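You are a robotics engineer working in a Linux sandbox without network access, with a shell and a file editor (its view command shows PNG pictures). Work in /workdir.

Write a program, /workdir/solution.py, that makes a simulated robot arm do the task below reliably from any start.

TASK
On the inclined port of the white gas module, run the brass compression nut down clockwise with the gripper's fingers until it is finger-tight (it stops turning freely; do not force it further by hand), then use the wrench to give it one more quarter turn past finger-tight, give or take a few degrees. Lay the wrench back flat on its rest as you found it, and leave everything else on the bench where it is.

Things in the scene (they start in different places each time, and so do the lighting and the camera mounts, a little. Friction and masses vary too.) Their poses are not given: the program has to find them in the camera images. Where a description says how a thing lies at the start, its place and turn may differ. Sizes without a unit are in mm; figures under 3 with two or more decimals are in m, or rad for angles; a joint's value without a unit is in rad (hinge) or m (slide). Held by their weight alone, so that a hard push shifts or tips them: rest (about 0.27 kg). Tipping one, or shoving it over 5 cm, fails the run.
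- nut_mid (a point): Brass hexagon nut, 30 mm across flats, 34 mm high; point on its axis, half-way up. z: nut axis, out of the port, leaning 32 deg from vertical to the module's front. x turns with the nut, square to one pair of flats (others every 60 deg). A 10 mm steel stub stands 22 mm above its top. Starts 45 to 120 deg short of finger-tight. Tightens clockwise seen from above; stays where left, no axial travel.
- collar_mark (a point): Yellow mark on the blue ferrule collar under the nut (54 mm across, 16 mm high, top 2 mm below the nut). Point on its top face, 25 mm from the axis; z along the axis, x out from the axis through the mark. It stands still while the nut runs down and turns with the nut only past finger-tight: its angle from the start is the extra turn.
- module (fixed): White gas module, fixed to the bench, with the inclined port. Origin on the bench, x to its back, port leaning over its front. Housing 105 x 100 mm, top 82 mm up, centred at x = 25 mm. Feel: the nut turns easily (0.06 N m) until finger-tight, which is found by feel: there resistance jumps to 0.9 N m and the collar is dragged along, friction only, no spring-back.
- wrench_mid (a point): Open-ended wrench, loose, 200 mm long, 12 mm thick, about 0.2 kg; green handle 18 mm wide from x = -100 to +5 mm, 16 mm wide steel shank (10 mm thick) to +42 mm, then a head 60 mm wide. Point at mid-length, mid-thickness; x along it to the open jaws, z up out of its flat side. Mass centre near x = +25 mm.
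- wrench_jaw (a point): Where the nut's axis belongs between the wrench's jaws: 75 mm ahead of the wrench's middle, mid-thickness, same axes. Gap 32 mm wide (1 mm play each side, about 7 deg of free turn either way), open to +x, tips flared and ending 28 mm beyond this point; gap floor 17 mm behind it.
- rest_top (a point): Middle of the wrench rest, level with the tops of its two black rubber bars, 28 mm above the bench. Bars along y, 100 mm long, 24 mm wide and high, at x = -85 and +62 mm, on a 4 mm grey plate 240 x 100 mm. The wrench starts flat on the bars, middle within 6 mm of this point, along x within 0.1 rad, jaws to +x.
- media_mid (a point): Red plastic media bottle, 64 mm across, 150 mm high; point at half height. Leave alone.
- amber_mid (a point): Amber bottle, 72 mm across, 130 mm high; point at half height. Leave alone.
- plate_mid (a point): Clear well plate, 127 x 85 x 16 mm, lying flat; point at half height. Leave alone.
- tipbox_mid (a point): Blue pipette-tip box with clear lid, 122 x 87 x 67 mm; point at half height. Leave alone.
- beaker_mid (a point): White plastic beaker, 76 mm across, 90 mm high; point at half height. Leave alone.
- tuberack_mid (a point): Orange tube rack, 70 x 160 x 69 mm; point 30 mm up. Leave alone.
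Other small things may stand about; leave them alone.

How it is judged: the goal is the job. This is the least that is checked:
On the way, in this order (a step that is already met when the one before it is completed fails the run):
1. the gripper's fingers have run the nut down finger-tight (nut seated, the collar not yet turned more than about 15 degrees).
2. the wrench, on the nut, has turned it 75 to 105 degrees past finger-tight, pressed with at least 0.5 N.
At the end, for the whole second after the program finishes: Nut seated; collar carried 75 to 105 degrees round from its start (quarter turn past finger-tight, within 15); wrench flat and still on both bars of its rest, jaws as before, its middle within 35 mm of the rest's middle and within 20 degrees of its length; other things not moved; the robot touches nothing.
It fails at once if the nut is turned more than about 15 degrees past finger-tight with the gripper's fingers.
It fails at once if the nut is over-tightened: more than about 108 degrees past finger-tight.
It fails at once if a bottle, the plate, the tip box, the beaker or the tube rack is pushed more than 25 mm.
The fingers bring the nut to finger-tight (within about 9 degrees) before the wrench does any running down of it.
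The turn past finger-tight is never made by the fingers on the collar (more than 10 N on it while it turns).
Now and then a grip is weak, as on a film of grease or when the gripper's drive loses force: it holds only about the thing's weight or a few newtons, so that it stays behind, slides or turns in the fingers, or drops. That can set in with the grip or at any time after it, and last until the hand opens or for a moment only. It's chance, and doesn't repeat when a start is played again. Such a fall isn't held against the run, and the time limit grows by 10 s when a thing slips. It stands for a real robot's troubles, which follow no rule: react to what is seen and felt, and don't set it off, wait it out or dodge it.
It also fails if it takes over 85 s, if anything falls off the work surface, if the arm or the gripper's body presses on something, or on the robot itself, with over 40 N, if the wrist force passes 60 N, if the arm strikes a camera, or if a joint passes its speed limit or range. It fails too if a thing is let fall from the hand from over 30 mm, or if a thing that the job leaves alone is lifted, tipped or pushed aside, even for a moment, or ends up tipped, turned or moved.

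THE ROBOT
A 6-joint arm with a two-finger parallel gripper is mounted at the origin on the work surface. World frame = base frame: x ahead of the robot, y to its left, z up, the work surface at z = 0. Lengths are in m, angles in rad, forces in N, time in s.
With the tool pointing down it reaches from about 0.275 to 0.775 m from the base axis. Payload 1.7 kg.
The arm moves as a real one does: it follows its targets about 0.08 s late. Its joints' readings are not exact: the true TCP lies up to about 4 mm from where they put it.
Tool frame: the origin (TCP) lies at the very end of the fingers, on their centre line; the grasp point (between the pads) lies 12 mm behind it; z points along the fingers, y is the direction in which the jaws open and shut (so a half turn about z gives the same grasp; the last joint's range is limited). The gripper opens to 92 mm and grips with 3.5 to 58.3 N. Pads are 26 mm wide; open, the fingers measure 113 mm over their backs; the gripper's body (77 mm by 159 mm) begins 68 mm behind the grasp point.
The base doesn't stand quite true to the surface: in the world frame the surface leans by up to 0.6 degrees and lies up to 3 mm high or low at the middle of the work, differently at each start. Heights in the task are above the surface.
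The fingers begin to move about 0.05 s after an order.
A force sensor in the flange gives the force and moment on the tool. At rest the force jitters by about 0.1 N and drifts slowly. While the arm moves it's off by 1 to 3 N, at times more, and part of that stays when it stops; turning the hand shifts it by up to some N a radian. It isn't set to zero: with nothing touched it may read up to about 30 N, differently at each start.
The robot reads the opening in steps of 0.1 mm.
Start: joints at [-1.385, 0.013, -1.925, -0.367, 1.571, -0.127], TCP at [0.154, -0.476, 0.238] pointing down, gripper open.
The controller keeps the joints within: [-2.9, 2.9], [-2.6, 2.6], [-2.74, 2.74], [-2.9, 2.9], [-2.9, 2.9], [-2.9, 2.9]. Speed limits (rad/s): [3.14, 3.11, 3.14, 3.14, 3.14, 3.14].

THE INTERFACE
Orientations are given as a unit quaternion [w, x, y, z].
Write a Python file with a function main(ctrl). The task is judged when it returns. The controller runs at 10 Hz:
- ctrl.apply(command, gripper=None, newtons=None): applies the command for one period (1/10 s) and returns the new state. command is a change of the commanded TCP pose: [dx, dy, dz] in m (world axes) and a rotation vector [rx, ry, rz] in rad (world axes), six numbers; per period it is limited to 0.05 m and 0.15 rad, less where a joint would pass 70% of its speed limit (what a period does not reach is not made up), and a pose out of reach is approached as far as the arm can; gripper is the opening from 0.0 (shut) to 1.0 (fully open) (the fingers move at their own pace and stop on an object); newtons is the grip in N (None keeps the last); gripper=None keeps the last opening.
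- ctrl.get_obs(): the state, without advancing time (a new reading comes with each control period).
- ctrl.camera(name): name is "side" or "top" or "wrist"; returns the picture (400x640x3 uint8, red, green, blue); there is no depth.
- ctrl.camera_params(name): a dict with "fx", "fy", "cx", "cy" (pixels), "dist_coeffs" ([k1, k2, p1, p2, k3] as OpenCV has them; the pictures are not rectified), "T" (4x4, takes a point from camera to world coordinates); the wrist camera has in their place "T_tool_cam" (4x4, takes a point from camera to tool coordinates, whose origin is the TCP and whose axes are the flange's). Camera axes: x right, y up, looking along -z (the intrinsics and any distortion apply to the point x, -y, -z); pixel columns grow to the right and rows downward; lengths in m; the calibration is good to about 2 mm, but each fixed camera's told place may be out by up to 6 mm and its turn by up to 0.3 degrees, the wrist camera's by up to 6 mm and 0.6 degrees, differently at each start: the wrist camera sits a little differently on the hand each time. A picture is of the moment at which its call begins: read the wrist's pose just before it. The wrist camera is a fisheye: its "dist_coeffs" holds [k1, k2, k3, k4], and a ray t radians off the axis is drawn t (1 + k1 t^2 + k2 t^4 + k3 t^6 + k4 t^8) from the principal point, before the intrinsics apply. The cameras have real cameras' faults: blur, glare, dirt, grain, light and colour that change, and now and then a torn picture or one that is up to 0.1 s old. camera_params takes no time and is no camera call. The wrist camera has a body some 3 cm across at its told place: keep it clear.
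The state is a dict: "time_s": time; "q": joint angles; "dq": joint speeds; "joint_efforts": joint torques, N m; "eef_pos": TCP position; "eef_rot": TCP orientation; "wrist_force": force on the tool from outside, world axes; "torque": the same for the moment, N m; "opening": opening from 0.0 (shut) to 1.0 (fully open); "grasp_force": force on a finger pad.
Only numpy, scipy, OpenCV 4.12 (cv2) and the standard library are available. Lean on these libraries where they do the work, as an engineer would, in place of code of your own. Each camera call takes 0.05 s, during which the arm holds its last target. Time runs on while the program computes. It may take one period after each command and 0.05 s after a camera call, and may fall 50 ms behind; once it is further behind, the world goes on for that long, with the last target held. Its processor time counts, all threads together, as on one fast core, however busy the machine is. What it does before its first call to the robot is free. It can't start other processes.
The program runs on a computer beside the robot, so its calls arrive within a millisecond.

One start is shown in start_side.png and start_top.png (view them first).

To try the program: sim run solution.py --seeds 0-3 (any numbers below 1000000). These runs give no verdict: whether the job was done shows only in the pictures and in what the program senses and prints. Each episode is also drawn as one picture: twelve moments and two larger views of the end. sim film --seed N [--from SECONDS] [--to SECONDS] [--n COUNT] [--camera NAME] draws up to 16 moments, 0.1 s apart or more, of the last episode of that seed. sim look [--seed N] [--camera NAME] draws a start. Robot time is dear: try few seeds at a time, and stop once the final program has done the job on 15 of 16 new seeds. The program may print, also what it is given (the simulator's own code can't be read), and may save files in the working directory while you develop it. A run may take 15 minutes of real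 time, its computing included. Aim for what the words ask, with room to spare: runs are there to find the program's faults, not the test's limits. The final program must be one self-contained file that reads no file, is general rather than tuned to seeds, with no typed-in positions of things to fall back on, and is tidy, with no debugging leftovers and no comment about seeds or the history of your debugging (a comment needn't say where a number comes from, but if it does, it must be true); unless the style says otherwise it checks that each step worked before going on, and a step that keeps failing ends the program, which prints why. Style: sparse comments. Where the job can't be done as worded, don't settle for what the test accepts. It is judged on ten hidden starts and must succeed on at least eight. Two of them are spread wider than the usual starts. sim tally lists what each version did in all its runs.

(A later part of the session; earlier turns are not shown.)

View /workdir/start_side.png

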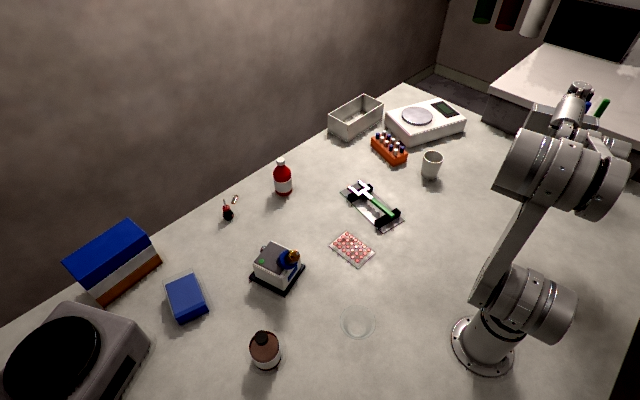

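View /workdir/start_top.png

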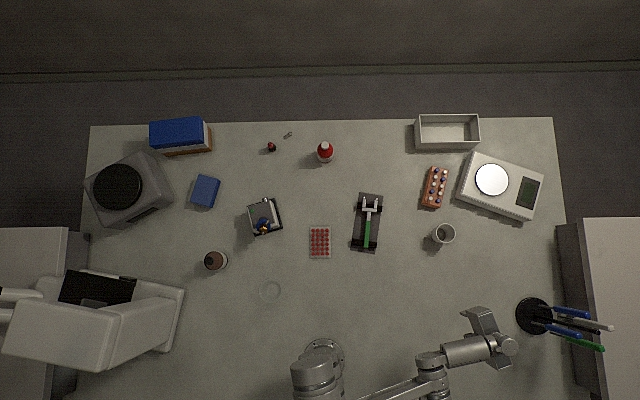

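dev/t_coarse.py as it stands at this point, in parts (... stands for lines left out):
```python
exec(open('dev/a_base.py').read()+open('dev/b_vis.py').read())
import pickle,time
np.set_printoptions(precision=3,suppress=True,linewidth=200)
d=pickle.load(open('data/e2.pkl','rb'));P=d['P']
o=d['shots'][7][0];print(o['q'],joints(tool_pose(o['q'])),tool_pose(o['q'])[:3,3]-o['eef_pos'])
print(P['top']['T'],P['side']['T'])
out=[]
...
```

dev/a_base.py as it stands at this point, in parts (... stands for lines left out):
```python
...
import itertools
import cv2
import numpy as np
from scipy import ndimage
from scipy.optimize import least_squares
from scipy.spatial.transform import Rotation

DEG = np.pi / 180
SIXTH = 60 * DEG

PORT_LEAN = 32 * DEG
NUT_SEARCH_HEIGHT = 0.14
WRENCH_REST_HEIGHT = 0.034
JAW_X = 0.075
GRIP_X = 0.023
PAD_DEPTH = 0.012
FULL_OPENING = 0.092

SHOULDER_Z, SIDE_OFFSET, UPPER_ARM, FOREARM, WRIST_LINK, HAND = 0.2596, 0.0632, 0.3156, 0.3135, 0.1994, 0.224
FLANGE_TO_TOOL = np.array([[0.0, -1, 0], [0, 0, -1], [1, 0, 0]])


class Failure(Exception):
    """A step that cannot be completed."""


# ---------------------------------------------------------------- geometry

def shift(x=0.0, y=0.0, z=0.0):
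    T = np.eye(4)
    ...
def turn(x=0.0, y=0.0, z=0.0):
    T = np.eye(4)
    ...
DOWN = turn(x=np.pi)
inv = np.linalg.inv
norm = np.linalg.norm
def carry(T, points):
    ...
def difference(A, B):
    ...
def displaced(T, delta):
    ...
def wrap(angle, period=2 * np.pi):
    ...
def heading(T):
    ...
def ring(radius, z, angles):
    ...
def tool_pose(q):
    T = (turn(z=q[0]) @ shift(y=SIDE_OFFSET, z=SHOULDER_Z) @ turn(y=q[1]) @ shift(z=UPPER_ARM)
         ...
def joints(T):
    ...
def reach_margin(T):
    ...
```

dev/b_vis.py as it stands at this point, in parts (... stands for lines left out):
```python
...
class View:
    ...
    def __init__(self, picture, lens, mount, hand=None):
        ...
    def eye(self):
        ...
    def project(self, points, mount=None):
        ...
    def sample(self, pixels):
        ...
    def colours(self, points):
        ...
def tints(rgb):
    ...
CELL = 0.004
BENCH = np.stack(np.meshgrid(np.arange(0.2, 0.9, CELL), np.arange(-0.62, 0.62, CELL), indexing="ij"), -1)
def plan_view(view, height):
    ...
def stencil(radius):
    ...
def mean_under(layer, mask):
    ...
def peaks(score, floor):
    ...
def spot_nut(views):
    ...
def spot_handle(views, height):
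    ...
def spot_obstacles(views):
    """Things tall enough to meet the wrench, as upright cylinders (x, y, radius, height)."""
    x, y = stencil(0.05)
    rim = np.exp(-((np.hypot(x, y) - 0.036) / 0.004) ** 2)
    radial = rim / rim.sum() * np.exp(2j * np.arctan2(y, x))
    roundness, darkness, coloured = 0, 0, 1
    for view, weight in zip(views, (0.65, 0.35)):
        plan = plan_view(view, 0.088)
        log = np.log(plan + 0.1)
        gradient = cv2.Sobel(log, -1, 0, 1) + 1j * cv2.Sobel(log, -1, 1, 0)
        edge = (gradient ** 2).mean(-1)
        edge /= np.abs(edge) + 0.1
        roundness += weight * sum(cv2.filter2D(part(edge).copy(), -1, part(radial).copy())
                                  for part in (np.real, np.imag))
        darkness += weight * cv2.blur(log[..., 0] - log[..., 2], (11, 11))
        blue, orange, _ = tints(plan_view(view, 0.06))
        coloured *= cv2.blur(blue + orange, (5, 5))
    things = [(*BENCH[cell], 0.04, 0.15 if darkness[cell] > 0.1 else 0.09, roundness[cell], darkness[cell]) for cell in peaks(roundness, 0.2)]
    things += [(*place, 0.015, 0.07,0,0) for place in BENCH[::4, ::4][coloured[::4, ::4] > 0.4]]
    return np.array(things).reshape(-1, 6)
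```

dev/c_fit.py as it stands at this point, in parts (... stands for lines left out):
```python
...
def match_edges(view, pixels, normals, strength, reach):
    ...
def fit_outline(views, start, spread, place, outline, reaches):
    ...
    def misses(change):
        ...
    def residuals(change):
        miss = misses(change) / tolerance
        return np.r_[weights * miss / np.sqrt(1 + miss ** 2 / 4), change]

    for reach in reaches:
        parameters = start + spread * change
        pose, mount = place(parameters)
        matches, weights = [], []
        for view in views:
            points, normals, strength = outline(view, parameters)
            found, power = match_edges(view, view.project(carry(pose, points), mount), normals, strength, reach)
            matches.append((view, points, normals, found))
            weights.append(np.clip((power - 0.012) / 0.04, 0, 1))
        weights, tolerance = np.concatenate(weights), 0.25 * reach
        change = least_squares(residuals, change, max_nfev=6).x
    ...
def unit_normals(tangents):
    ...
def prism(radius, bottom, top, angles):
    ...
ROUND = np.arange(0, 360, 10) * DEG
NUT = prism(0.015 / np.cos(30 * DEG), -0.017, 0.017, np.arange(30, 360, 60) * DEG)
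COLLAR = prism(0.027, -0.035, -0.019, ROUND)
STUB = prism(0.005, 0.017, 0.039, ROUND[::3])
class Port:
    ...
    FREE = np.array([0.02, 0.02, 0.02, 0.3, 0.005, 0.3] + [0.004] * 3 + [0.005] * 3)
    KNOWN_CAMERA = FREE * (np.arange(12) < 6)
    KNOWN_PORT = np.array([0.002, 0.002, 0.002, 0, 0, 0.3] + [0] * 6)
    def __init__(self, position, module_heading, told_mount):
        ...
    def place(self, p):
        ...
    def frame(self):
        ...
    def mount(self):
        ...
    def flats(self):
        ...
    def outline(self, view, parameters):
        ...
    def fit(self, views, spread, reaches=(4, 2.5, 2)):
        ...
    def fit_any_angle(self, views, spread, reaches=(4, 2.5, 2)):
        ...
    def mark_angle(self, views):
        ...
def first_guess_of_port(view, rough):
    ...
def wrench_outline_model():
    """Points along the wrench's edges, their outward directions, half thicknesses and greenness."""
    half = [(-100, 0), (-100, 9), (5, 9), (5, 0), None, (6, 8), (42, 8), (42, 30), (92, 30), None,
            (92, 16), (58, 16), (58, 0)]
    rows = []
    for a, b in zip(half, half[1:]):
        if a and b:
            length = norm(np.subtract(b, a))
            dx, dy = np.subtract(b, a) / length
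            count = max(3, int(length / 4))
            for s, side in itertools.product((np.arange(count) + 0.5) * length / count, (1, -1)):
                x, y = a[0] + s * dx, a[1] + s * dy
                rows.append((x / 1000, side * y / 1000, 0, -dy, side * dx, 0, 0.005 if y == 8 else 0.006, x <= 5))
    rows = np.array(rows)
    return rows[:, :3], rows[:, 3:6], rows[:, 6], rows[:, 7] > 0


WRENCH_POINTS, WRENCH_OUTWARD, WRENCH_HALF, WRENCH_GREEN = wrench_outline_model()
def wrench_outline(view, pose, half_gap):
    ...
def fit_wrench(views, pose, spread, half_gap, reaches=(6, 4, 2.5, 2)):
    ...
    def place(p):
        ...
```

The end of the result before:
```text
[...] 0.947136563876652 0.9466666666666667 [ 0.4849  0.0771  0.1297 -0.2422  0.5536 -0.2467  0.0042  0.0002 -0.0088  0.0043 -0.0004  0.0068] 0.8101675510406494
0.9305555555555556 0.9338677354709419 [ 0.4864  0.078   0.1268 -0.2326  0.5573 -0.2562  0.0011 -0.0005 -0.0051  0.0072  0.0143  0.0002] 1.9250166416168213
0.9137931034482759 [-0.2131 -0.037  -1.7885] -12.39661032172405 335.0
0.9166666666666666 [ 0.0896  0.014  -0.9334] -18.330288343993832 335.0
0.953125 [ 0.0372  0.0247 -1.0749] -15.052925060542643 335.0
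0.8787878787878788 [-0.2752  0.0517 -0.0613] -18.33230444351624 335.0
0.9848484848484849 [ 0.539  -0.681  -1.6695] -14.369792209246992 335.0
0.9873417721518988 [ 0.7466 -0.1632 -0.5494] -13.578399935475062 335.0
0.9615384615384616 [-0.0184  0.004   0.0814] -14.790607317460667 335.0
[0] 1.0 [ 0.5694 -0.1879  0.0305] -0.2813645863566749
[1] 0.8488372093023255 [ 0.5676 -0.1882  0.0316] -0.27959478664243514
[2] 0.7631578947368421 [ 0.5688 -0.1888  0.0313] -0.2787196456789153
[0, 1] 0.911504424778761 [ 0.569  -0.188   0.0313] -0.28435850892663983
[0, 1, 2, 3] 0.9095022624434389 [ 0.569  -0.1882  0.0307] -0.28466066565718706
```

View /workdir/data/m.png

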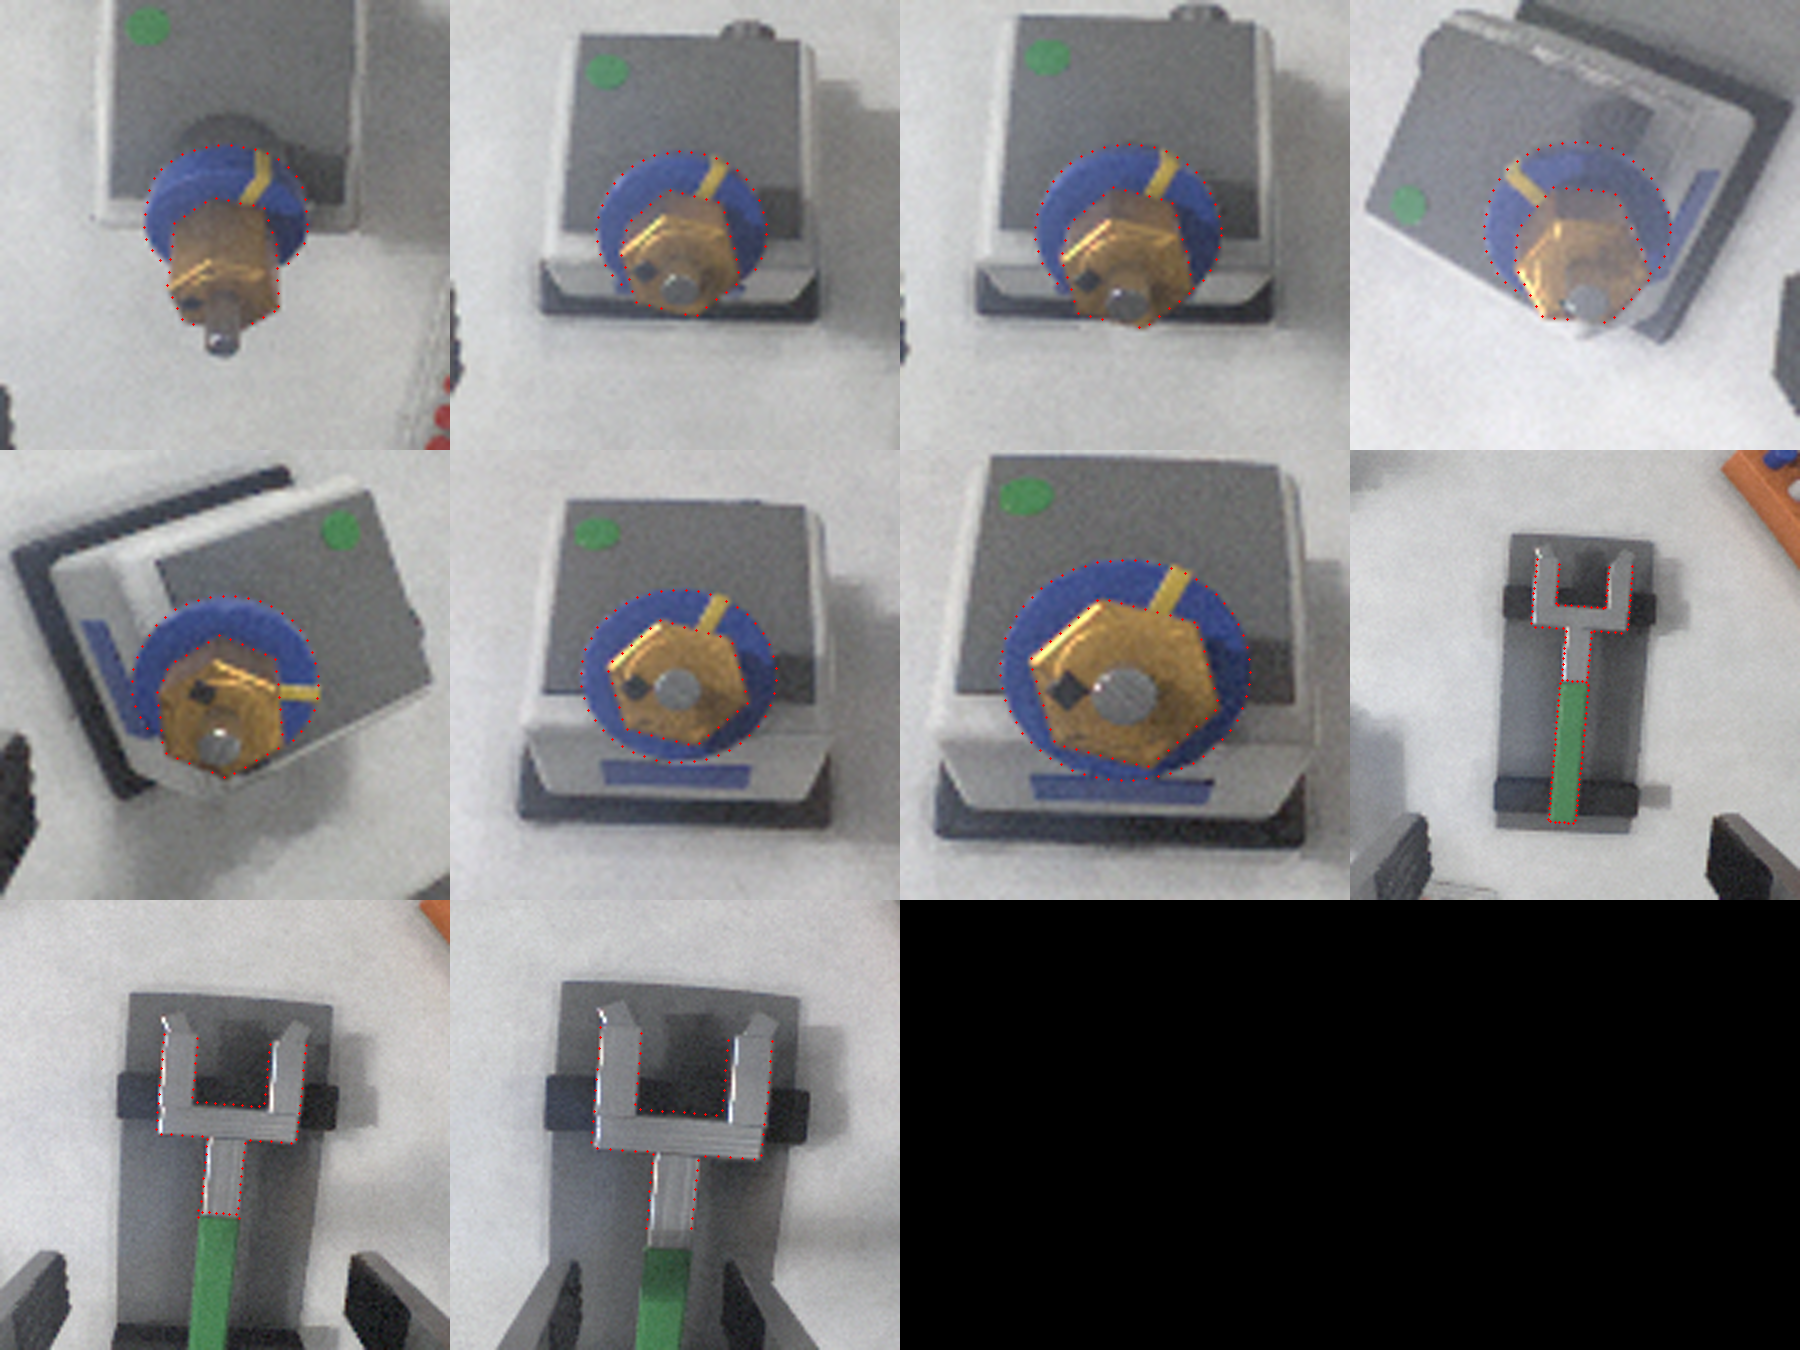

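```bash
cd /workdir; python3 - <<'E'
import re
s=open('dev/a_base.py').read()
s=s.replace("NUT_SEARCH_HEIGHT = 0.14","NUT_SEARCH_HEIGHT = 0.13").replace("FULL_OPENING = 0.092\n","""FULL_OPENING = 0.092
JAW_PLAY = 7.5 * DEG
QUARTER_TURN = 90 * DEG
STANDOFF = 0.052
CARRY_HEIGHT = 0.185
NUT_GRIP, WRENCH_GRIP = 14.0, 58.0
""")
s+='''def within_reach(T):
    """The pose, moved towards or away from the base as far as the arm needs."""
    outward = np.r_[T[:2, 3], 0] / norm(T[:2, 3]) * (0.005 if norm(T[:2, 3]) < 0.55 else -0.005)
    for _ in range(24):
        if reach_margin(T) > 0 or reach_margin(shift(*outward) @ T) < reach_margin(T) - 1e-6:
            break
        T = shift(*outward) @ T
    return T


'''
open('dev/a_base.py','w').write(s)
s=open('dev/b_vis.py').read()
s=s.replace("roundness, darkness, coloured = 0, 0, 1","roundness, coloured = 0, 1")
s=re.sub(r"        darkness \+=.*\n","",s)
s=s[:s.index("    things = [")]+'''    things = [(*BENCH[cell], 0.042, 0.15) for cell in peaks(roundness, 0.33)]
    things += [(*place, 0.015, 0.07) for place in BENCH[::4, ::4][coloured[::4, ::4] > 0.5]]
    return np.array(things).reshape(-1, 4)


'''
open('dev/b_vis.py','w').write(s)
s=open('dev/c_fit.py').read()
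s=s.replace("(58, 16), (58, 0)","(57, 16), (57, 0)").replace("max_nfev=6","max_nfev=4")
open('dev/c_fit.py','w').write(s)
E
cat > dev/d_arm.py <<'E'
# ---------------------------------------------------------------- the arm

class Arm:
    def __init__(self, ctrl):
        self.ctrl = ctrl
        self.state = ctrl.get_obs()
        self.target = self.pose
        self.lens = ctrl.camera_params("wrist")
        self.mount = np.array(self.lens["T_tool_cam"])
        self.tare = np.zeros(6)
        self.readings = []

    @property
    def pose(self):
        T = shift(*self.state["eef_pos"])
        T[:3, :3] = Rotation.from_quat(self.state["eef_rot"], scalar_first=True).as_matrix()
        return T

    @property
    def gap(self):
        return self.state["opening"] * FULL_OPENING

    @property
    def force(self):
        return self.state["wrist_force"] - self.tare[:3]

    def torque_about(self, frame):
        """Moment on the tool about the frame's z axis."""
        lever = self.pose[:3, 3] - frame[:3, 3]
        return (self.state["torque"] - self.tare[3:] + np.cross(lever, self.force)) @ frame[:3, 2]

    def zero_sensor(self):
        self.tare = np.mean(self.readings[-2:], axis=0)

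    def step(self, goal=None, gap=None, newtons=None):
        """One period towards the goal, no faster than the controller can follow."""
        goal = self.target if goal is None else goal
        delta = difference(self.target, goal) / max(1, 0.95 * periods(self.target, goal))
        self.state = self.ctrl.apply(delta, None if gap is None else gap / FULL_OPENING, newtons)
        self.target = displaced(self.target, delta)
        self.readings.append(np.r_[self.state["wrist_force"], self.state["torque"]])

    def settle(self):
        for count in range(8):
            self.step()
            if count and np.abs(self.state["dq"]).max() < 0.02:
                break

    def move(self, *waypoints, pace=1.0, gap=None, watch=None):
        path = [self.target, *waypoints]
        marks = np.cumsum([0] + [periods(a, b) + 1e-6 for a, b in zip(path, path[1:])])
        count = int(max(marks[-1] / pace + 4, 4 * np.sqrt(marks[-1] / pace)))
        speeds = np.minimum(np.minimum(np.arange(count, 0, -1), np.arange(count) + 1), 4)
        for at in np.interp(np.cumsum(speeds) / speeds.sum() * marks[-1], marks, np.arange(len(path))):
            leg = min(int(at), len(path) - 2)
            self.step(displaced(path[leg], difference(path[leg], path[leg + 1]) * (at - leg)), gap)
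            if watch:
                watch()
        for _ in range(10):
            if periods(self.target, path[-1]) > 1e-3:
                self.step(path[-1])
        self.settle()

    def grip(self, gap, newtons=None):
        for count in range(15):
            before = self.gap
            self.step(gap=gap, newtons=newtons)
            if count >= 2 and abs(self.gap - before) < 0.0003:
                break

    def look(self):
        self.state = self.ctrl.get_obs()
        return View(self.picture("wrist"), self.lens, self.mount, self.pose)

    def survey(self):
        lenses = {name: self.ctrl.camera_params(name) for name in ("top", "side")}
        return [View(self.picture(name), lens, np.array(lens["T"])) for name, lens in lenses.items()]

    def picture(self, name):
        """The median of three frames, which drops a torn or stale one."""
        a, b, c = (self.ctrl.camera(name) for _ in range(3))
        return np.maximum(np.minimum(a, b), np.minimum(np.maximum(a, b), c))


def periods(A, B):
    """Control periods from pose A to pose B at full speed."""
    delta = difference(A, B)
    return max(norm(delta[:3]) / 0.042, norm(delta[3:]) / 0.135, np.abs(joints(B) - joints(A)).max() / 0.16)


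# ---------------------------------------------------------------- planning

HAND_POINTS = np.array([(x, y, -0.08) for x in (-0.04, 0.04) for y in (-0.08, -0.03, 0.03, 0.08)] + [(0, 0, 0)])
WRENCH_SPINE = np.array([(x, 0, 0) for x in np.linspace(-0.1, 0.1, 9)])


def swept_points(hand, held):
    points = HAND_POINTS if held is None else np.vstack([HAND_POINTS, carry(held, WRENCH_SPINE)])
    return carry(hand, points)


def route(start, goal, held=None):
    """Waypoints up, across above everything on the bench, and down to the goal."""
    def raised(T):
        return within_reach(shift(z=max(0, CARRY_HEIGHT - swept_points(T, held)[:, 2].min())) @ T)

    return [raised(tool_pose(q)) for q in np.linspace(joints(raised(start)), joints(raised(goal)), 7)] + [goal]


def hand_on_wrench(pitch, depth=PAD_DEPTH):
    """The tool's pose in the wrench's frame: on the shank, by the mass centre, camera towards the jaws."""
    return shift(GRIP_X) @ turn(y=pitch) @ shift(z=-depth) @ DOWN


def wrench_on_nut(frame, angle, back=0.0, up=0.0):
    return frame @ turn(z=angle) @ shift(-JAW_X - back, 0, up)


def room(hand, held, obstacles):
    points = swept_points(hand, held)
    aside = norm(points[:, None, :2] - obstacles[:, :2], axis=-1) - obstacles[:, 2] - 0.012
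    above = points[:, None, 2] - obstacles[:, 3] - 0.008
    return min(np.maximum(aside, above).min(), points[:, 2].min() - 0.025, reach_margin(hand) + 0.005)


def plan_stroke(port, held, amount, obstacles):
    """The flats from which a stroke has most room: that room in m, and the wrench's starting angle."""
    options = []
    for start in wrap(port.flats + SIXTH * np.arange(6)):
        end = start - amount - JAW_PLAY
        if end > -170 * DEG:
            stations = [(start, STANDOFF, 0.05), (start, STANDOFF), (start, STANDOFF / 2), (end, 0, 0.055)]
            stations += [(angle,) for angle in np.linspace(start, end, 8)]
            least = min(room(wrench_on_nut(port.frame, *s) @ inv(held), held, obstacles) for s in stations)
            options.append((min(least, 0.016) - 0.001 * abs(start + end), start))
    return max(options)


E
cat > dev/e_job.py <<'E'
# ---------------------------------------------------------------- the job

class Dropped(Exception):
    """The wrench is no longer between the fingers."""


class Job:
    LYING_FLAT = [0.02, 0.02, 0.005, 0.005, 0.005, 0.2]
    LYING_ANYHOW = [0.02, 0.02, 0.02, 0.1, 0.2, 0.2]
    IN_HAND = [0.01, 0.001, 0.004, 0.01, 0.15, 0.01]

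    def __init__(self, ctrl):
        self.arm = Arm(ctrl)
        self.port = None
        self.obstacles = None
        self.home = None
        self.lying = None
        self.held = None
        self.first_mark = None
        self.turned = 0.0

    def say(self, text):
        print(f"{self.arm.state['time_s']:5.1f} s  {text}")

    def run(self):
        views = self.arm.survey()
        self.obstacles = spot_obstacles(views)
        self.find_port(spot_nut(views))
        self.run_nut_down()
        self.home = self.lying = self.find_wrench(views, [WRENCH_REST_HEIGHT], self.LYING_FLAT)
        self.note_rest_and_module()
        try:
            self.tighten()
        finally:
            self.put_wrench_away()

    # ------------------------------------------------------------ the nut, by hand

    def hand_on_nut(self, angle, height):
        return self.port.frame @ turn(z=angle) @ shift(z=height) @ DOWN

    def over_nut(self, angle):
        return within_reach(self.hand_on_nut(angle, 0.055))

    def find_port(self, candidates):
        arm = self.arm
        for rough in candidates[:3]:
            arm.move(*route(arm.target, within_reach(shift(*rough) @ shift(-0.045, 0, 0.075) @ DOWN)))
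            views = [arm.look()]
            guess = first_guess_of_port(views[0], rough)
            if guess is None:
                continue
            self.port = port = Port(*guess, arm.mount)
            if port.fit_any_angle(views, Port.KNOWN_CAMERA, (7, 4, 2)) < 0.5:
                continue
            # Turning the hand between views separates the camera's offset from the nut's place.
            for angle in -50 * DEG, 60 * DEG:
                arm.move(self.over_nut(angle))
                views.append(arm.look())
            port.fit(views, Port.FREE, (8, 4))
            quality = port.fit_any_angle(views, Port.FREE, (3, 2))
            if quality > 0.6:
                port.fit(views, Port.FREE, (2, 2))
                arm.mount = port.mount
                self.first_mark = port.mark_angle(views)
                self.say(f"nut at {port.frame[:3, 3].round(3)}, outline match {quality:.2f}")
                DBG('port', port.parameters, self.first_mark)
                return
        raise Failure("the nut was not found")

    def run_nut_down(self):
        arm, port = self.arm, self.port
        for _ in range(4):
            start = 55 * DEG + wrap(port.flats - 55 * DEG, SIXTH)
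            arm.move(self.over_nut(start), self.hand_on_nut(start, -0.006), pace=0.6, gap=0.075)
            arm.grip(0.04, NUT_GRIP)
            arm.zero_sensor()
            arm.grip(0.0)
            DBG('gap', arm.gap, arm.force)
            tight, angle = self.twist(start) if 0.027 < arm.gap < 0.037 else (False, start)
            port.parameters[5] += angle - start
            arm.grip(0.07)
            arm.move(self.over_nut(angle), gap=FULL_OPENING)
            DBG('felt', port.flats / DEG)
            q = port.fit([arm.look()], Port.KNOWN_PORT)
            DBG('seen', q, port.flats / DEG, port.parameters[:3], port.mark_angle([arm.look()]))
            if tight:
                self.say(f"finger-tight after {(start - angle) / DEG:.0f} deg")
                return
        raise Failure("the nut did not come up finger-tight")

    def twist(self, start):
        """Turn the gripped nut until it resists. Returns whether it did, and the hand's angle."""
        arm, frame = self.arm, self.port.frame
        narrowest, give, free_angle = arm.gap, np.zeros(3), start
        for angle in start - np.arange(1, 140, 2.5) * DEG:
            give += 0.00005 * beyond(arm.force, 2.0)
            arm.step(shift(*give) @ self.hand_on_nut(angle, -0.006))
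            narrowest = min(narrowest, arm.gap)
            if arm.torque_about(frame) > 0.28:
                return True, free_angle
            if arm.gap > narrowest + 0.0025 or norm(arm.force) > 30:
                break
            if arm.gap < narrowest + 0.0005:
                free_angle = heading(inv(frame) @ arm.pose)
        return False, free_angle

    # ------------------------------------------------------------ handling the wrench

    def find_wrench(self, views, heights, spread):
        arm = self.arm
        for group in [views] + [[view] for view in views]:
            handle = spot_handle(group, heights[0])
            if handle is None:
                continue
            arm.move(*route(arm.target, within_reach(handle @ shift(0, 0, 0.15) @ DOWN)), gap=FULL_OPENING)
            view = arm.look()
            handles = [spot_handle([view], height) for height in heights]
            fits = [fit_wrench([view], handle @ turn(z=flip) @ shift(0.0475), spread, arm.gap / 2)
                    for handle in handles if handle is not None for flip in (0, np.pi)]
            DBG('wrench', [(f[0][:3, 3], f[1]) for f in fits])
            pose, quality = max(fits, key=lambda fit: fit[1], default=(None, 0))
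            if quality > 0.6:
                return pose
        raise Failure("the wrench was not found")

    def note_rest_and_module(self):
        """Swap what the survey made of the module and the rest for the rest's bars."""
        places = self.obstacles[:, :2]
        on_rest = (np.abs((places - self.home[:2, 3]) @ self.home[:2, :2]) < [0.13, 0.065]).all(1)
        on_module = norm(places - carry(self.port.frame, [0.04, 0, 0])[:2], axis=1) < 0.085
        bars = carry(self.home, [(x, y, 0) for x in (-0.085, 0.062) for y in (-0.04, 0, 0.04)])
        self.obstacles = np.vstack([self.obstacles[~on_rest & ~on_module], [(*bar[:2], 0.025, 0.03) for bar in bars]])

    def best_pitch(self):
        """Leaning the hand over the jaws keeps the arm from folding up at a nearby port."""
        def merit(pitch):
            grasp = hand_on_wrench(pitch)
            stroke = plan_stroke(self.port, inv(grasp), QUARTER_TURN - self.turned, self.obstacles)[0]
            return min(stroke, reach_margin(self.lying @ grasp)) - 0.01 * pitch

        return max(np.array([0, 12, 24]) * DEG, key=merit)

    def pick_up(self):
        arm = self.arm
        grasp = hand_on_wrench(self.best_pitch())
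        arm.move(shift(z=0.05) @ self.lying @ grasp, gap=0.06)
        pose, quality = fit_wrench([arm.look()], self.lying, self.LYING_FLAT, arm.gap / 2, (4, 2.5, 2))
        DBG('close', pose[:3, 3], quality, grasp[0, 2])
        if quality > 0.55:
            self.lying = pose
        arm.move(self.lying @ grasp, pace=0.3, gap=0.04)
        arm.grip(0.0, WRENCH_GRIP)
        self.held = centred(inv(arm.pose) @ self.lying)
        self.lying = None
        DBG('gap', arm.gap, self.held[:3, 3])
        self.check_hold()
        arm.move(shift(z=0.02) @ arm.target, pace=0.4, watch=self.watch_grip)
        self.check_hold()

    def watch_grip(self):
        if self.arm.gap < 0.008:
            raise Dropped

    def check_hold(self, view=None):
        view = view or self.arm.look()
        pose, quality = fit_wrench([view], view.hand @ self.held, self.IN_HAND, self.arm.gap / 2)
        DBG('hold', quality, difference(self.held, inv(view.hand) @ pose) * [1e3, 1e3, 1e3, 57, 57, 57])

    def put_wrench_away(self):
        arm = self.arm
        goal = self.home @ inv(self.held)
        arm.move(*route(arm.target, shift(z=0.015) @ goal, self.held), watch=self.watch_grip)
        self.check_hold()
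        arm.zero_sensor()
        for height in np.arange(0.013, -0.008, -0.0015):
            arm.step(shift(z=height) @ goal)
            if arm.force[2] > 4:
                break
        DBG('down', height)
        arm.grip(0.04)
        arm.move(shift(z=0.08) @ goal, gap=0.07)
        pose, quality = fit_wrench([arm.look()], self.home, self.LYING_FLAT, arm.gap / 2)
        DBG('home', quality, difference(self.home, pose) * [1e3, 1e3, 1e3, 57, 57, 57])

    # ------------------------------------------------------------ the nut, by wrench

    def hand_with_wrench(self, angle, back=0.0, up=0.0):
        return wrench_on_nut(self.port.frame, angle, back, up) @ inv(self.held)

    def tighten(self):
        arm, port = self.arm, self.port
        self.pick_up()
        amount = QUARTER_TURN
        spare, start = plan_stroke(port, self.held, amount, self.obstacles)
        DBG('plan', spare, start / DEG)
        arm.move(*route(arm.target, self.hand_with_wrench(start, STANDOFF, 0.05), self.held),
                 self.hand_with_wrench(start, STANDOFF), watch=self.watch_grip)
        view = arm.look()
        self.check_hold(view)
        q = port.fit([view], Port.KNOWN_PORT)
        DBG('seen', q, port.flats / DEG, port.parameters[:3], port.mark_angle([view]))
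        start += wrap(port.flats - start, SIXTH)
        arm.move(self.hand_with_wrench(start, STANDOFF - 0.008))
        arm.zero_sensor()
        give = np.zeros(3)
        DBG('insert')
        for back in np.linspace(STANDOFF - 0.01, 0.002, 16):
            give += 0.0001 * beyond(arm.force, 2.0)
            arm.step(shift(*give) @ self.hand_with_wrench(start, back))
            if norm(arm.force) > 25:
                raise Failure('jam')
        DBG('turn', give)
        for angle in np.linspace(start, start - amount - JAW_PLAY, 50):
            give += 0.00005 * beyond(arm.force, 3.0)
            arm.step(shift(*give) @ self.hand_with_wrench(angle, 0.002))
            if norm(arm.force) > 40:
                break
        arm.settle()
        DBG('turned', give)
        angle += 6 * DEG
        arm.move(self.hand_with_wrench(angle, 0.003), pace=0.2)
        arm.move(self.hand_with_wrench(angle, 0.003, 0.03), self.hand_with_wrench(angle, STANDOFF, 0.05), pace=0.3)
        view = arm.look()
        port.parameters[5] -= amount
        q = port.fit([view], Port.KNOWN_PORT)
        DBG('seen', q, port.flats / DEG, port.parameters[:3], port.mark_angle([view]))
        self.check_hold(view)


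def beyond(force, threshold):
    """The part of a force that exceeds the sensor's wander."""
    return force * max(0, 1 - threshold / (norm(force) + 1e-9))


def centred(held):
    """The wrench's pose in the hand, squared up between the pads."""
    x, _, z = carry(held, [GRIP_X, 0, 0])
    return shift(x, 0, z) @ turn(y=np.arctan2(-held[2, 0], held[0, 0])) @ DOWN @ shift(-GRIP_X)


def main(ctrl):
    cv2.setNumThreads(1)
    job = Job(ctrl)
    try:
        job.run()
    except Failure as failure:
        job.say(f"stopped: {failure}")
E
cat > dev/z_log.py <<'E'


import pickle as _pk, time as _tm, traceback as _tb
np.set_printoptions(precision=4,suppress=True,linewidth=200)
_L=dict(obs=[],views=[],ev=[])
def DBG(*a):
    t=_L['obs'][-1][0]['time_s'] if _L['obs'] else 0
    print('   [%.1f]'%t,*a)
_main=main;_ji=Job.__init__;_st=Arm.step;_vi=View.__init__;_J=[]
def _ji2(s,c): _ji(s,c);_J.append(s)
def _st2(s,*a,**k):
    _st(s,*a,**k);j=_J[0]
    _L['obs'].append((s.state,s.target,s.tare,None if j.port is None else j.port.parameters.copy(),j.held))
def _vi2(s,*a): _vi(s,*a);_L['views'].append((len(_L['obs']),a))
Job.__init__=_ji2;Arm.step=_st2;View.__init__=_vi2
def main(ctrl):
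    key='%06d'%(abs(ctrl.camera_params('top')['T'][0,3]*1e9)%1e6)
    try: _main(WRAP(ctrl) if 'WRAP' in globals() else ctrl)
    except Exception: print(_tb.format_exc())
    finally:
        _L['obst']=_J[0].obstacles;_L['home']=_J[0].home
        print('LOG',key);_pk.dump(_L,open(f'data/r{key}.pkl','wb'))
E
cat > dev/go.sh <<'E'
cd /workdir
cat dev/a_base.py dev/b_vis.py dev/c_fit.py dev/d_arm.py dev/e_job.py > dev/lib.py
cat dev/lib.py dev/z_log.py $2 > dev/run.py
sim run dev/run.py --seeds $1 | tee data/last.txt
awk '/^seed [0-9]+:/{s=$2;sub(":","",s)} /LOG/{print "mv data/r"$2".pkl data/s"s".pkl"}' data/last.txt | sh
E
cat > dev/tr.py <<'E'
import sys
exec(open('dev/lib.py').read()+open('dev/util.py').read())
L=pickle.load(open(f'data/s{sys.argv[1]}.pkl','rb'));a,b=map(float,sys.argv[2:4]);k=int(sys.argv[4]) if len(sys.argv)>4 else 1
f=lambda v,n=1:' '.join(f'{x:6.{n}f}' for x in v)
for o,T,tare,pp,held in L['obs'][::k]:
    if a<=o['time_s']<=b:
        p=Port([0,0,0],0,np.eye(4));p.parameters=pp;F=p.frame;H=pose_of(o);R=H[:3,:3]
        fo=o['wrist_force']-tare[:3];m=o['torque']-tare[3:]
        J=np.eye(4) if held is None else held@shift(JAW_X)
        print('%.1f'%o['time_s'],'cmd',f((inv(F)@T@J)[:3,3]*1e3),'%6.1f'%(heading(inv(F)@T@J)/DEG),'| act',f((inv(F)@H@J)[:3,3]*1e3),'%6.1f'%(heading(inv(F)@H@J)/DEG),'|F',f(fo@R),'|M',f(m@R,2),'| tq %.2f gap %.1f g %.1f'%((m+np.cross(H[:3,3]-F[:3,3],fo))@F[:3,2],o['opening']*92,o['grasp_force']))
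E
sh dev/go.sh 2
```

```text
seed 2: ran (19.04 s, 0.24 s of it while the program computed)
  peaks (forces smoothed over 0.04 s; joint_speed as a share of its limit): {'wrist_N': 5.45, 'joint_speed': 0.51}
  printed:
      6.3 s  nut at [0.487 0.078 0.126], outline match 0.92
       [6.3] port [ 0.487   0.0779  0.1264 -0.2283  0.5518 -0.2651  0.0039 -0.0007 -0.0061  0.0072  0.0064 -0.0009] 5.846852994181004
       [8.6] gap 0.033717989993474 [-4.2193  1.2376  2.5357]
       [12.9] felt -84.47200309213606
       [12.9] seen 0.8382352941176471 -83.1390294900063 [0.4867 0.0781 0.126 ] 5.846852994181004
     13.1 s  finger-tight after 69 deg
       [14.6] wrench [(array([ 0.57  , -0.1882,  0.0329]), np.float64(1.0)), (array([ 0.4753, -0.1612,  0.0249]), np.float64(0.45714285714285713))]
       [15.7] close [ 0.5703 -0.1889  0.0332] 0.8153846153846154 0.0
       [17.1] gap 0.015562149227757232 [-0.0226  0.     -0.0124]
       [17.1] hold 0.7906976744186046 [-3.7259 -0.0349  0.5741  0.373   0.3637 -0.2735]
    Traceback (most recent call last):
      File "/workdir/dev/run.py", line 603, in run
        self.tighten()
        ~~~~~~~~~~~~^^
      File "/workdir/dev/run.py", line 763, in tighten
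        self.pick_up()
        ~~~~~~~~~~~~^^
      File "/workdir/dev/run.py", line 728, in pick_up
        arm.move(shift(z=0.02) @ arm.target, pace=0.4, watch=self.watch_grip)
        ~~~~~~~~^^^^^^^^^^^^^^^^^^^^^^^^^^^^^^^^^^^^^^^^^^^^^^^^^^^^^^^^^^^^^
      File "/workdir/dev/run.py", line 490, in move
        watch()
        ~~~~~^^
      File "/workdir/dev/run.py", line 733, in watch_grip
        raise Dropped
    program.Dropped
    
    During handling of the above exception, another exception occurred:
    
    Traceback (most recent call last):
      File "/workdir/dev/run.py", line 836, in main
        try: _main(WRAP(ctrl) if 'WRAP' in globals() else ctrl)
             ~~~~~^^^^^^^^^^^^^^^^^^^^^^^^^^^^^^^^^^^^^^^^^^^^^
      File "/workdir/dev/run.py", line 816, in main
        job.run()
        ~~~~~~~^^
      File "/workdir/dev/run.py", line 605, in run
        self.put_wrench_away()
        ~~~~~~~~~~~~~~~~~~~~^^
      File "/workdir/dev/run.py", line 743, in put_wrench_away
        arm.move(*route(arm.target, shift(z=0.015) @ goal, self.held), watch=self.watch_grip)
        ~~~~~~~~^^^^^^^^^^^^^^^^^^^^^^^^^^^^^^^^^^^^^^^^^^^^^^^^^^^^^^^^^^^^^^^^^^^^^^^^^^^^^
      File "/workdir/dev/run.py", line 490, in move
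        watch()
        ~~~~~^^
      File "/workdir/dev/run.py", line 733, in watch_grip
        raise Dropped
    program.Dropped
    
    LOG 927485
seed 2 drawn, picture: /workdir/pics/film_3_2.png
1 run
```

```bash
cd /workdir; python3 dev/tr.py 2 7.3 12.3; python3 dev/tr.py 2 16.4 18.2
cat > dev/vw.py <<'E'
import sys
exec(open('dev/lib.py').read()+open('dev/util.py').read())
L=pickle.load(open(f'data/s{sys.argv[1]}.pkl','rb'));I=[];t0=float(sys.argv[2]) if len(sys.argv)>2 else 0
for k,(n,a) in enumerate(L['views']):
    if len(a)<4 or L['obs'][n-1][0]['time_s']<t0: continue
    im=overlay(View(*a),np.zeros((0,2)),64,3,(320,215));cv2.putText(im,'%d %.1f'%(k,L['obs'][n-1][0]['time_s']),(5,20),0,.6,(0,255,255));I.append(im)
sheet(I[:20],5)
E
python3 dev/vw.py 2
```

View /workdir/data/m.png

```text
7.3 cmd   -0.0    0.0    7.0   44.8 | act   -0.5    1.2   18.2   44.9 |F   -4.0   -6.6    4.3 |M   0.28  -0.22   0.05 | tq -0.04 gap 75.0 g 0.0
7.5 cmd   -0.0    0.0   -1.7   44.8 | act   -1.7    1.0    5.1   44.9 |F   -3.7   -5.0    5.0 |M   0.29  -0.20   0.07 | tq -0.07 gap 75.0 g 0.0
7.5 cmd   -0.0    0.0   -6.0   44.8 | act   -1.4    1.1   -2.1   44.9 |F   -3.5   -4.8    4.1 |M   0.27  -0.20   0.08 | tq -0.07 gap 75.0 g 0.0
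7.7 cmd   -0.0    0.0   -6.0   44.8 | act   -0.7    0.8   -5.1   44.9 |F   -3.9   -5.2    4.6 |M   0.28  -0.20   0.07 | tq -0.06 gap 75.0 g 0.0
7.8 cmd   -0.0    0.0   -6.0   44.8 | act   -0.2    0.4   -5.1   44.9 |F   -3.8   -5.5    4.9 |M   0.28  -0.20   0.06 | tq -0.06 gap 75.0 g 0.0
7.8 cmd   -0.0    0.0   -6.0   44.8 | act   -0.0    0.1   -5.1   44.9 |F   -3.8   -5.6    4.5 |M   0.28  -0.20   0.06 | tq -0.06 gap 69.2 g 0.0
8.0 cmd   -0.0    0.0   -6.0   44.8 | act    0.3   -0.0   -5.1   44.8 |F   -3.8   -5.2    4.2 |M   0.28  -0.20   0.07 | tq -0.07 gap 47.3 g 0.0
8.1 cmd   -0.0    0.0   -6.0   44.8 | act    0.7   -0.1   -5.0   44.8 |F   -3.1   -5.2    4.3 |M   0.28  -0.20   0.06 | tq -0.06 gap 40.9 g 0.0
8.2 cmd   -0.0    0.0   -6.0   44.8 | act    0.8   -0.1   -5.0   44.8 |F   -3.1   -5.1    4.2 |M   0.27  -0.21   0.07 | tq -0.07 gap 40.1 g 0.0
8.2 cmd   -0.0    0.0   -6.0   44.8 | act    0.9   -0.2   -5.0   44.8 |F   -3.3   -5.4    4.0 |M   0.27  -0.20   0.07 | tq -0.07 gap 40.0 g 0.0
8.3 cmd   -0.0    0.0   -6.0   44.8 | act    0.6   -0.1   -5.3   44.8 |F    0.0   -4.4   -2.3 |M   0.96  -0.02  -0.01 | tq 0.01 gap 34.3 g 3.7
8.4 cmd   -0.0    0.0   -6.0   44.8 | act    0.5    0.1   -5.3   44.8 |F   -1.5   -1.9   -4.2 |M   0.38  -0.30  -0.01 | tq 0.01 gap 33.7 g 14.0
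8.6 cmd   -0.0    0.0   -6.0   44.8 | act    0.5    0.1   -5.3   44.8 |F   -1.5   -1.9   -4.5 |M   0.36  -0.29  -0.01 | tq 0.01 gap 33.7 g 14.0
8.7 cmd   -0.1    0.0   -5.9   43.8 | act    0.5    0.1   -5.3   44.6 |F   -1.4   -1.3   -4.6 |M   0.35  -0.28  -0.07 | tq 0.07 gap 33.7 g 14.0
8.8 cmd   -0.1    0.0   -5.7   41.3 | act    0.5    0.1   -5.3   43.0 |F   -1.5   -1.6   -3.4 |M   0.33  -0.29  -0.06 | tq 0.06 gap 33.7 g 14.0
8.8 cmd   -0.2    0.0   -5.6   38.8 | act    0.5    0.1   -5.3   40.6 |F   -1.5   -1.5   -5.5 |M   0.27  -0.31  -0.07 | tq 0.08 gap 33.7 g 14.0
8.9 cmd   -0.3    0.0   -5.5   36.3 | act    0.5    0.1   -5.3   38.1 |F   -2.2   -1.9   -4.2 |M   0.24  -0.31  -0.07 | tq 0.07 gap 33.7 g 14.0
9.1 cmd   -0.3    0.0   -5.3   33.8 | act    0.5    0.1   -5.3   35.6 |F   -1.6   -0.8   -4.9 |M   0.24  -0.31  -0.07 | tq 0.07 gap 33.7 g 14.0
9.2 cmd   -0.4    0.0   -5.2   31.3 | act    0.5    0.1   -5.3   33.1 |F   -1.8   -0.1   -3.8 |M   0.26  -0.31  -0.06 | tq 0.06 gap 33.7 g 14.0
9.2 cmd   -0.4   -0.0   -5.1   28.8 | act    0.5    0.1   -5.3   30.6 |F   -1.1   -1.4   -3.9 |M   0.24  -0.33  -0.07 | tq 0.07 gap 33.7 g 14.0
9.3 cmd   -0.5    0.0   -5.0   26.3 | act    0.5    0.1   -5.3   28.1 |F   -0.2   -1.1   -5.2 |M   0.21  -0.34  -0.08 | tq 0.08 gap 33.7 g 14.0
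9.4 cmd   -0.5    0.0   -4.8   23.8 | act    0.5    0.0   -5.3   25.6 |F   -1.1   -0.5   -5.0 |M   0.23  -0.35  -0.07 | tq 0.07 gap 33.7 g 14.0
9.6 cmd   -0.5    0.0   -4.7   21.3 | act    0.5    0.0   -5.3   23.1 |F   -1.3   -0.9   -4.5 |M   0.22  -0.35  -0.06 | tq 0.06 gap 33.7 g 14.0
9.7 cmd   -0.6    0.0   -4.5   18.8 | act    0.5   -0.0   -5.3   20.6 |F    1.1   -0.1   -4.7 |M   0.25  -0.13  -0.07 | tq 0.07 gap 33.7 g 14.0
9.8 cmd   -0.6    0.0   -4.4   16.3 | act    0.5   -0.0   -5.3   18.1 |F    0.6   -0.6   -4.6 |M   0.26  -0.07  -0.07 | tq 0.07 gap 33.7 g 14.0
9.8 cmd   -0.6    0.1   -4.3   13.8 | act    0.4   -0.0   -5.3   15.6 |F    0.7   -1.1   -4.4 |M   0.29   0.00  -0.06 | tq 0.06 gap 33.7 g 14.0
9.9 cmd   -0.5    0.1   -4.1   11.3 | act    0.4   -0.1   -5.3   13.1 |F    0.7   -1.2   -1.8 |M   0.33  -0.00  -0.06 | tq 0.06 gap 33.7 g 14.0
10.1 cmd   -0.5    0.1   -4.1    8.8 | act    0.4   -0.1   -5.2   10.6 |F    2.1   -1.6   -0.5 |M   0.37   0.10  -0.07 | tq 0.07 gap 33.7 g 14.0
10.2 cmd   -0.5    0.1   -4.1    6.3 | act    0.4   -0.1   -5.2    8.1 |F    0.9   -1.1    0.4 |M   0.36   0.10  -0.06 | tq 0.06 gap 33.7 g 14.0
10.2 cmd   -0.5    0.1   -4.1    3.8 | act    0.4   -0.1   -5.2    5.6 |F    1.3   -0.2    0.2 |M   0.39   0.06  -0.06 | tq 0.07 gap 33.7 g 14.0
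10.3 cmd   -0.5    0.1   -4.1    1.3 | act    0.4   -0.1   -5.2    3.1 |F    1.2   -1.6    0.3 |M   0.41   0.03  -0.06 | tq 0.07 gap 33.7 g 14.0
10.4 cmd   -0.5    0.1   -4.1   -1.2 | act    0.4   -0.1   -5.2    0.5 |F    1.3   -1.6    0.2 |M   0.41   0.01  -0.08 | tq 0.08 gap 33.7 g 14.0
10.6 cmd   -0.5    0.1   -4.1   -3.7 | act    0.4   -0.1   -5.2   -2.0 |F    1.4   -1.8    0.3 |M   0.44  -0.03  -0.07 | tq 0.07 gap 33.7 g 14.0
10.7 cmd   -0.5    0.2   -4.1   -6.2 | act    0.4   -0.1   -5.2   -4.5 |F    1.7   -2.4    0.7 |M   0.42  -0.06  -0.08 | tq 0.08 gap 33.7 g 14.0
10.8 cmd   -0.5    0.2   -4.1   -8.7 | act    0.4   -0.1   -5.2   -7.0 |F    1.5   -1.8    0.5 |M   0.45  -0.10  -0.08 | tq 0.08 gap 33.7 g 14.0
10.8 cmd   -0.5    0.2   -4.1  -11.2 | act    0.4   -0.1   -5.2   -9.5 |F    1.2   -0.7   -0.3 |M   0.43  -0.11  -0.08 | tq 0.08 gap 33.7 g 14.0
10.9 cmd   -0.5    0.2   -4.1  -13.7 | act    0.4   -0.1   -5.2  -12.0 |F    1.6   -1.5    0.3 |M   0.46  -0.16  -0.08 | tq 0.08 gap 33.7 g 14.0
11.1 cmd   -0.4    0.2   -4.1  -16.2 | act    0.4   -0.1   -5.2  -14.5 |F    1.3   -2.4   -1.2 |M   0.44  -0.15  -0.08 | tq 0.08 gap 33.7 g 14.0
11.2 cmd   -0.4    0.2   -4.1  -18.7 | act    0.4   -0.1   -5.2  -17.0 |F    0.4   -2.4   -0.3 |M   0.46  -0.19  -0.08 | tq 0.08 gap 33.7 g 14.0
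11.2 cmd   -0.4    0.3   -4.1  -21.2 | act    0.4   -0.1   -5.2  -19.5 |F    0.4   -1.4   -0.6 |M   0.44  -0.23  -0.09 | tq 0.09 gap 33.7 g 14.0
11.3 cmd   -0.4    0.3   -4.1  -23.7 | act    0.4   -0.1   -5.2  -22.0 |F    0.5   -1.2    0.2 |M   0.45  -0.26  -0.09 | tq 0.09 gap 33.7 g 14.0
11.4 cmd   -0.4    0.3   -4.1  -26.2 | act    0.4   -0.2   -5.2  -24.5 |F    1.0   -1.6   -0.5 |M   0.46  -0.29  -0.10 | tq 0.10 gap 33.7 g 14.0
11.6 cmd   -0.4    0.3   -4.1  -28.7 | act    0.4   -0.1   -5.2  -26.9 |F    0.5   -1.9   -0.7 |M   0.46  -0.39  -0.42 | tq 0.42 gap 33.7 g 14.0
11.7 cmd   -0.4    0.3   -4.1  -28.7 | act    0.6   -0.7   -5.2  -28.6 |F    3.5    1.0    0.5 |M   0.01   0.07  -0.03 | tq 0.03 gap 39.4 g 0.0
11.8 cmd   -0.4    0.3   -4.1  -28.7 | act    0.5   -0.8   -4.9  -28.8 |F    3.6    0.2    0.4 |M   0.03   0.04  -0.04 | tq 0.04 gap 61.8 g 0.0
11.8 cmd   -0.4    0.3   -4.1  -28.7 | act    0.5   -0.9   -4.4  -28.8 |F    3.9    0.1    0.3 |M   0.04   0.03  -0.04 | tq 0.04 gap 68.9 g 0.0
11.9 cmd   -0.4    0.3   -4.1  -28.7 | act    0.5   -1.0   -4.2  -28.8 |F    3.8    0.2   -0.1 |M   0.03   0.04  -0.03 | tq 0.04 gap 69.9 g 0.0
12.1 cmd   -0.4    0.3   -4.1  -28.7 | act    0.5   -1.0   -4.0  -28.8 |F    3.9    0.2    0.5 |M   0.04   0.04  -0.04 | tq 0.04 gap 70.0 g 0.0
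12.2 cmd   -0.4    0.2    2.5  -28.2 | act   -0.4   -0.7   -3.0  -28.7 |F    2.8   -0.4    1.4 |M   0.04   0.05  -0.02 | tq 0.03 gap 75.8 g 0.0
12.2 cmd   -0.3    0.2   15.6  -27.3 | act   -1.5   -0.7    4.5  -28.0 |F    3.7    0.5    2.4 |M   0.04   0.04  -0.03 | tq 0.03 gap 89.7 g 0.0
16.5 cmd   87.1 -242.4 -172.9   -3.8 | act   88.4 -242.0 -170.0   -3.7 |F    3.2    1.9    0.4 |M   0.04   0.34  -0.02 | tq 0.42 gap 40.0 g 0.0
16.6 cmd   85.5 -242.5 -175.6   -3.8 | act   85.7 -242.1 -174.3   -3.7 |F    2.5    0.9   -0.1 |M   0.03   0.36  -0.02 | tq 0.44 gap 40.0 g 0.0
16.7 cmd   85.5 -242.5 -175.6   -3.8 | act   84.9 -242.1 -175.7   -3.7 |F    2.8    1.2    0.4 |M   0.04   0.36  -0.02 | tq 0.41 gap 40.0 g 0.0
16.8 cmd   85.5 -242.5 -175.6   -3.8 | act   85.0 -242.1 -175.7   -3.7 |F    2.9    1.3    0.3 |M   0.05   0.35  -0.02 | tq 0.42 gap 40.0 g 0.0
16.9 cmd   85.5 -242.5 -175.6   -3.8 | act   85.0 -242.1 -175.7   -3.7 |F    2.7    1.5    0.2 |M   0.05   0.34  -0.03 | tq 0.38 gap 34.2 g 0.0
17.0 cmd   85.5 -242.5 -175.6   -3.8 | act   85.0 -242.2 -175.7   -3.7 |F    3.3    1.5    0.3 |M   0.04   0.44  -0.02 | tq 0.50 gap 15.7 g 58.0
17.1 cmd   85.5 -242.5 -175.6   -3.8 | act   85.0 -242.2 -175.7   -3.7 |F    3.3    1.1    0.5 |M   0.15   0.45  -0.01 | tq 0.44 gap 15.6 g 58.0
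17.3 cmd  137.8 -245.4 -190.4   -3.8 | act  136.2 -245.1 -192.3   -3.7 |F    1.8    0.4    1.8 |M   0.15   0.24  -0.05 | tq 0.07 gap 15.9 g 16.8
17.4 cmd  140.1 -245.4 -186.6   -3.8 | act  137.4 -245.1 -190.3   -3.7 |F    2.5    0.8    3.7 |M   0.13   0.35  -0.03 | tq -0.05 gap 15.9 g 16.8
17.5 cmd  143.6 -245.4 -180.9   -3.8 | act  140.7 -245.2 -185.5   -3.7 |F    2.4    0.1    1.8 |M   0.07   0.35  -0.02 | tq 0.24 gap 15.8 g 16.8
17.6 cmd  145.9 -245.4 -177.1   -3.8 | act  145.6 -245.3 -179.0   -3.7 |F    1.9    1.4    0.2 |M   0.04   0.35  -0.02 | tq 0.21 gap 6.2 g 0.0
17.7 cmd  150.8 -245.4 -169.3   -3.8 | act  148.4 -245.3 -174.0   -3.7 |F    2.8    1.5    1.5 |M   0.06   0.36  -0.03 | tq 0.23 gap 0.8 g 0.0
```

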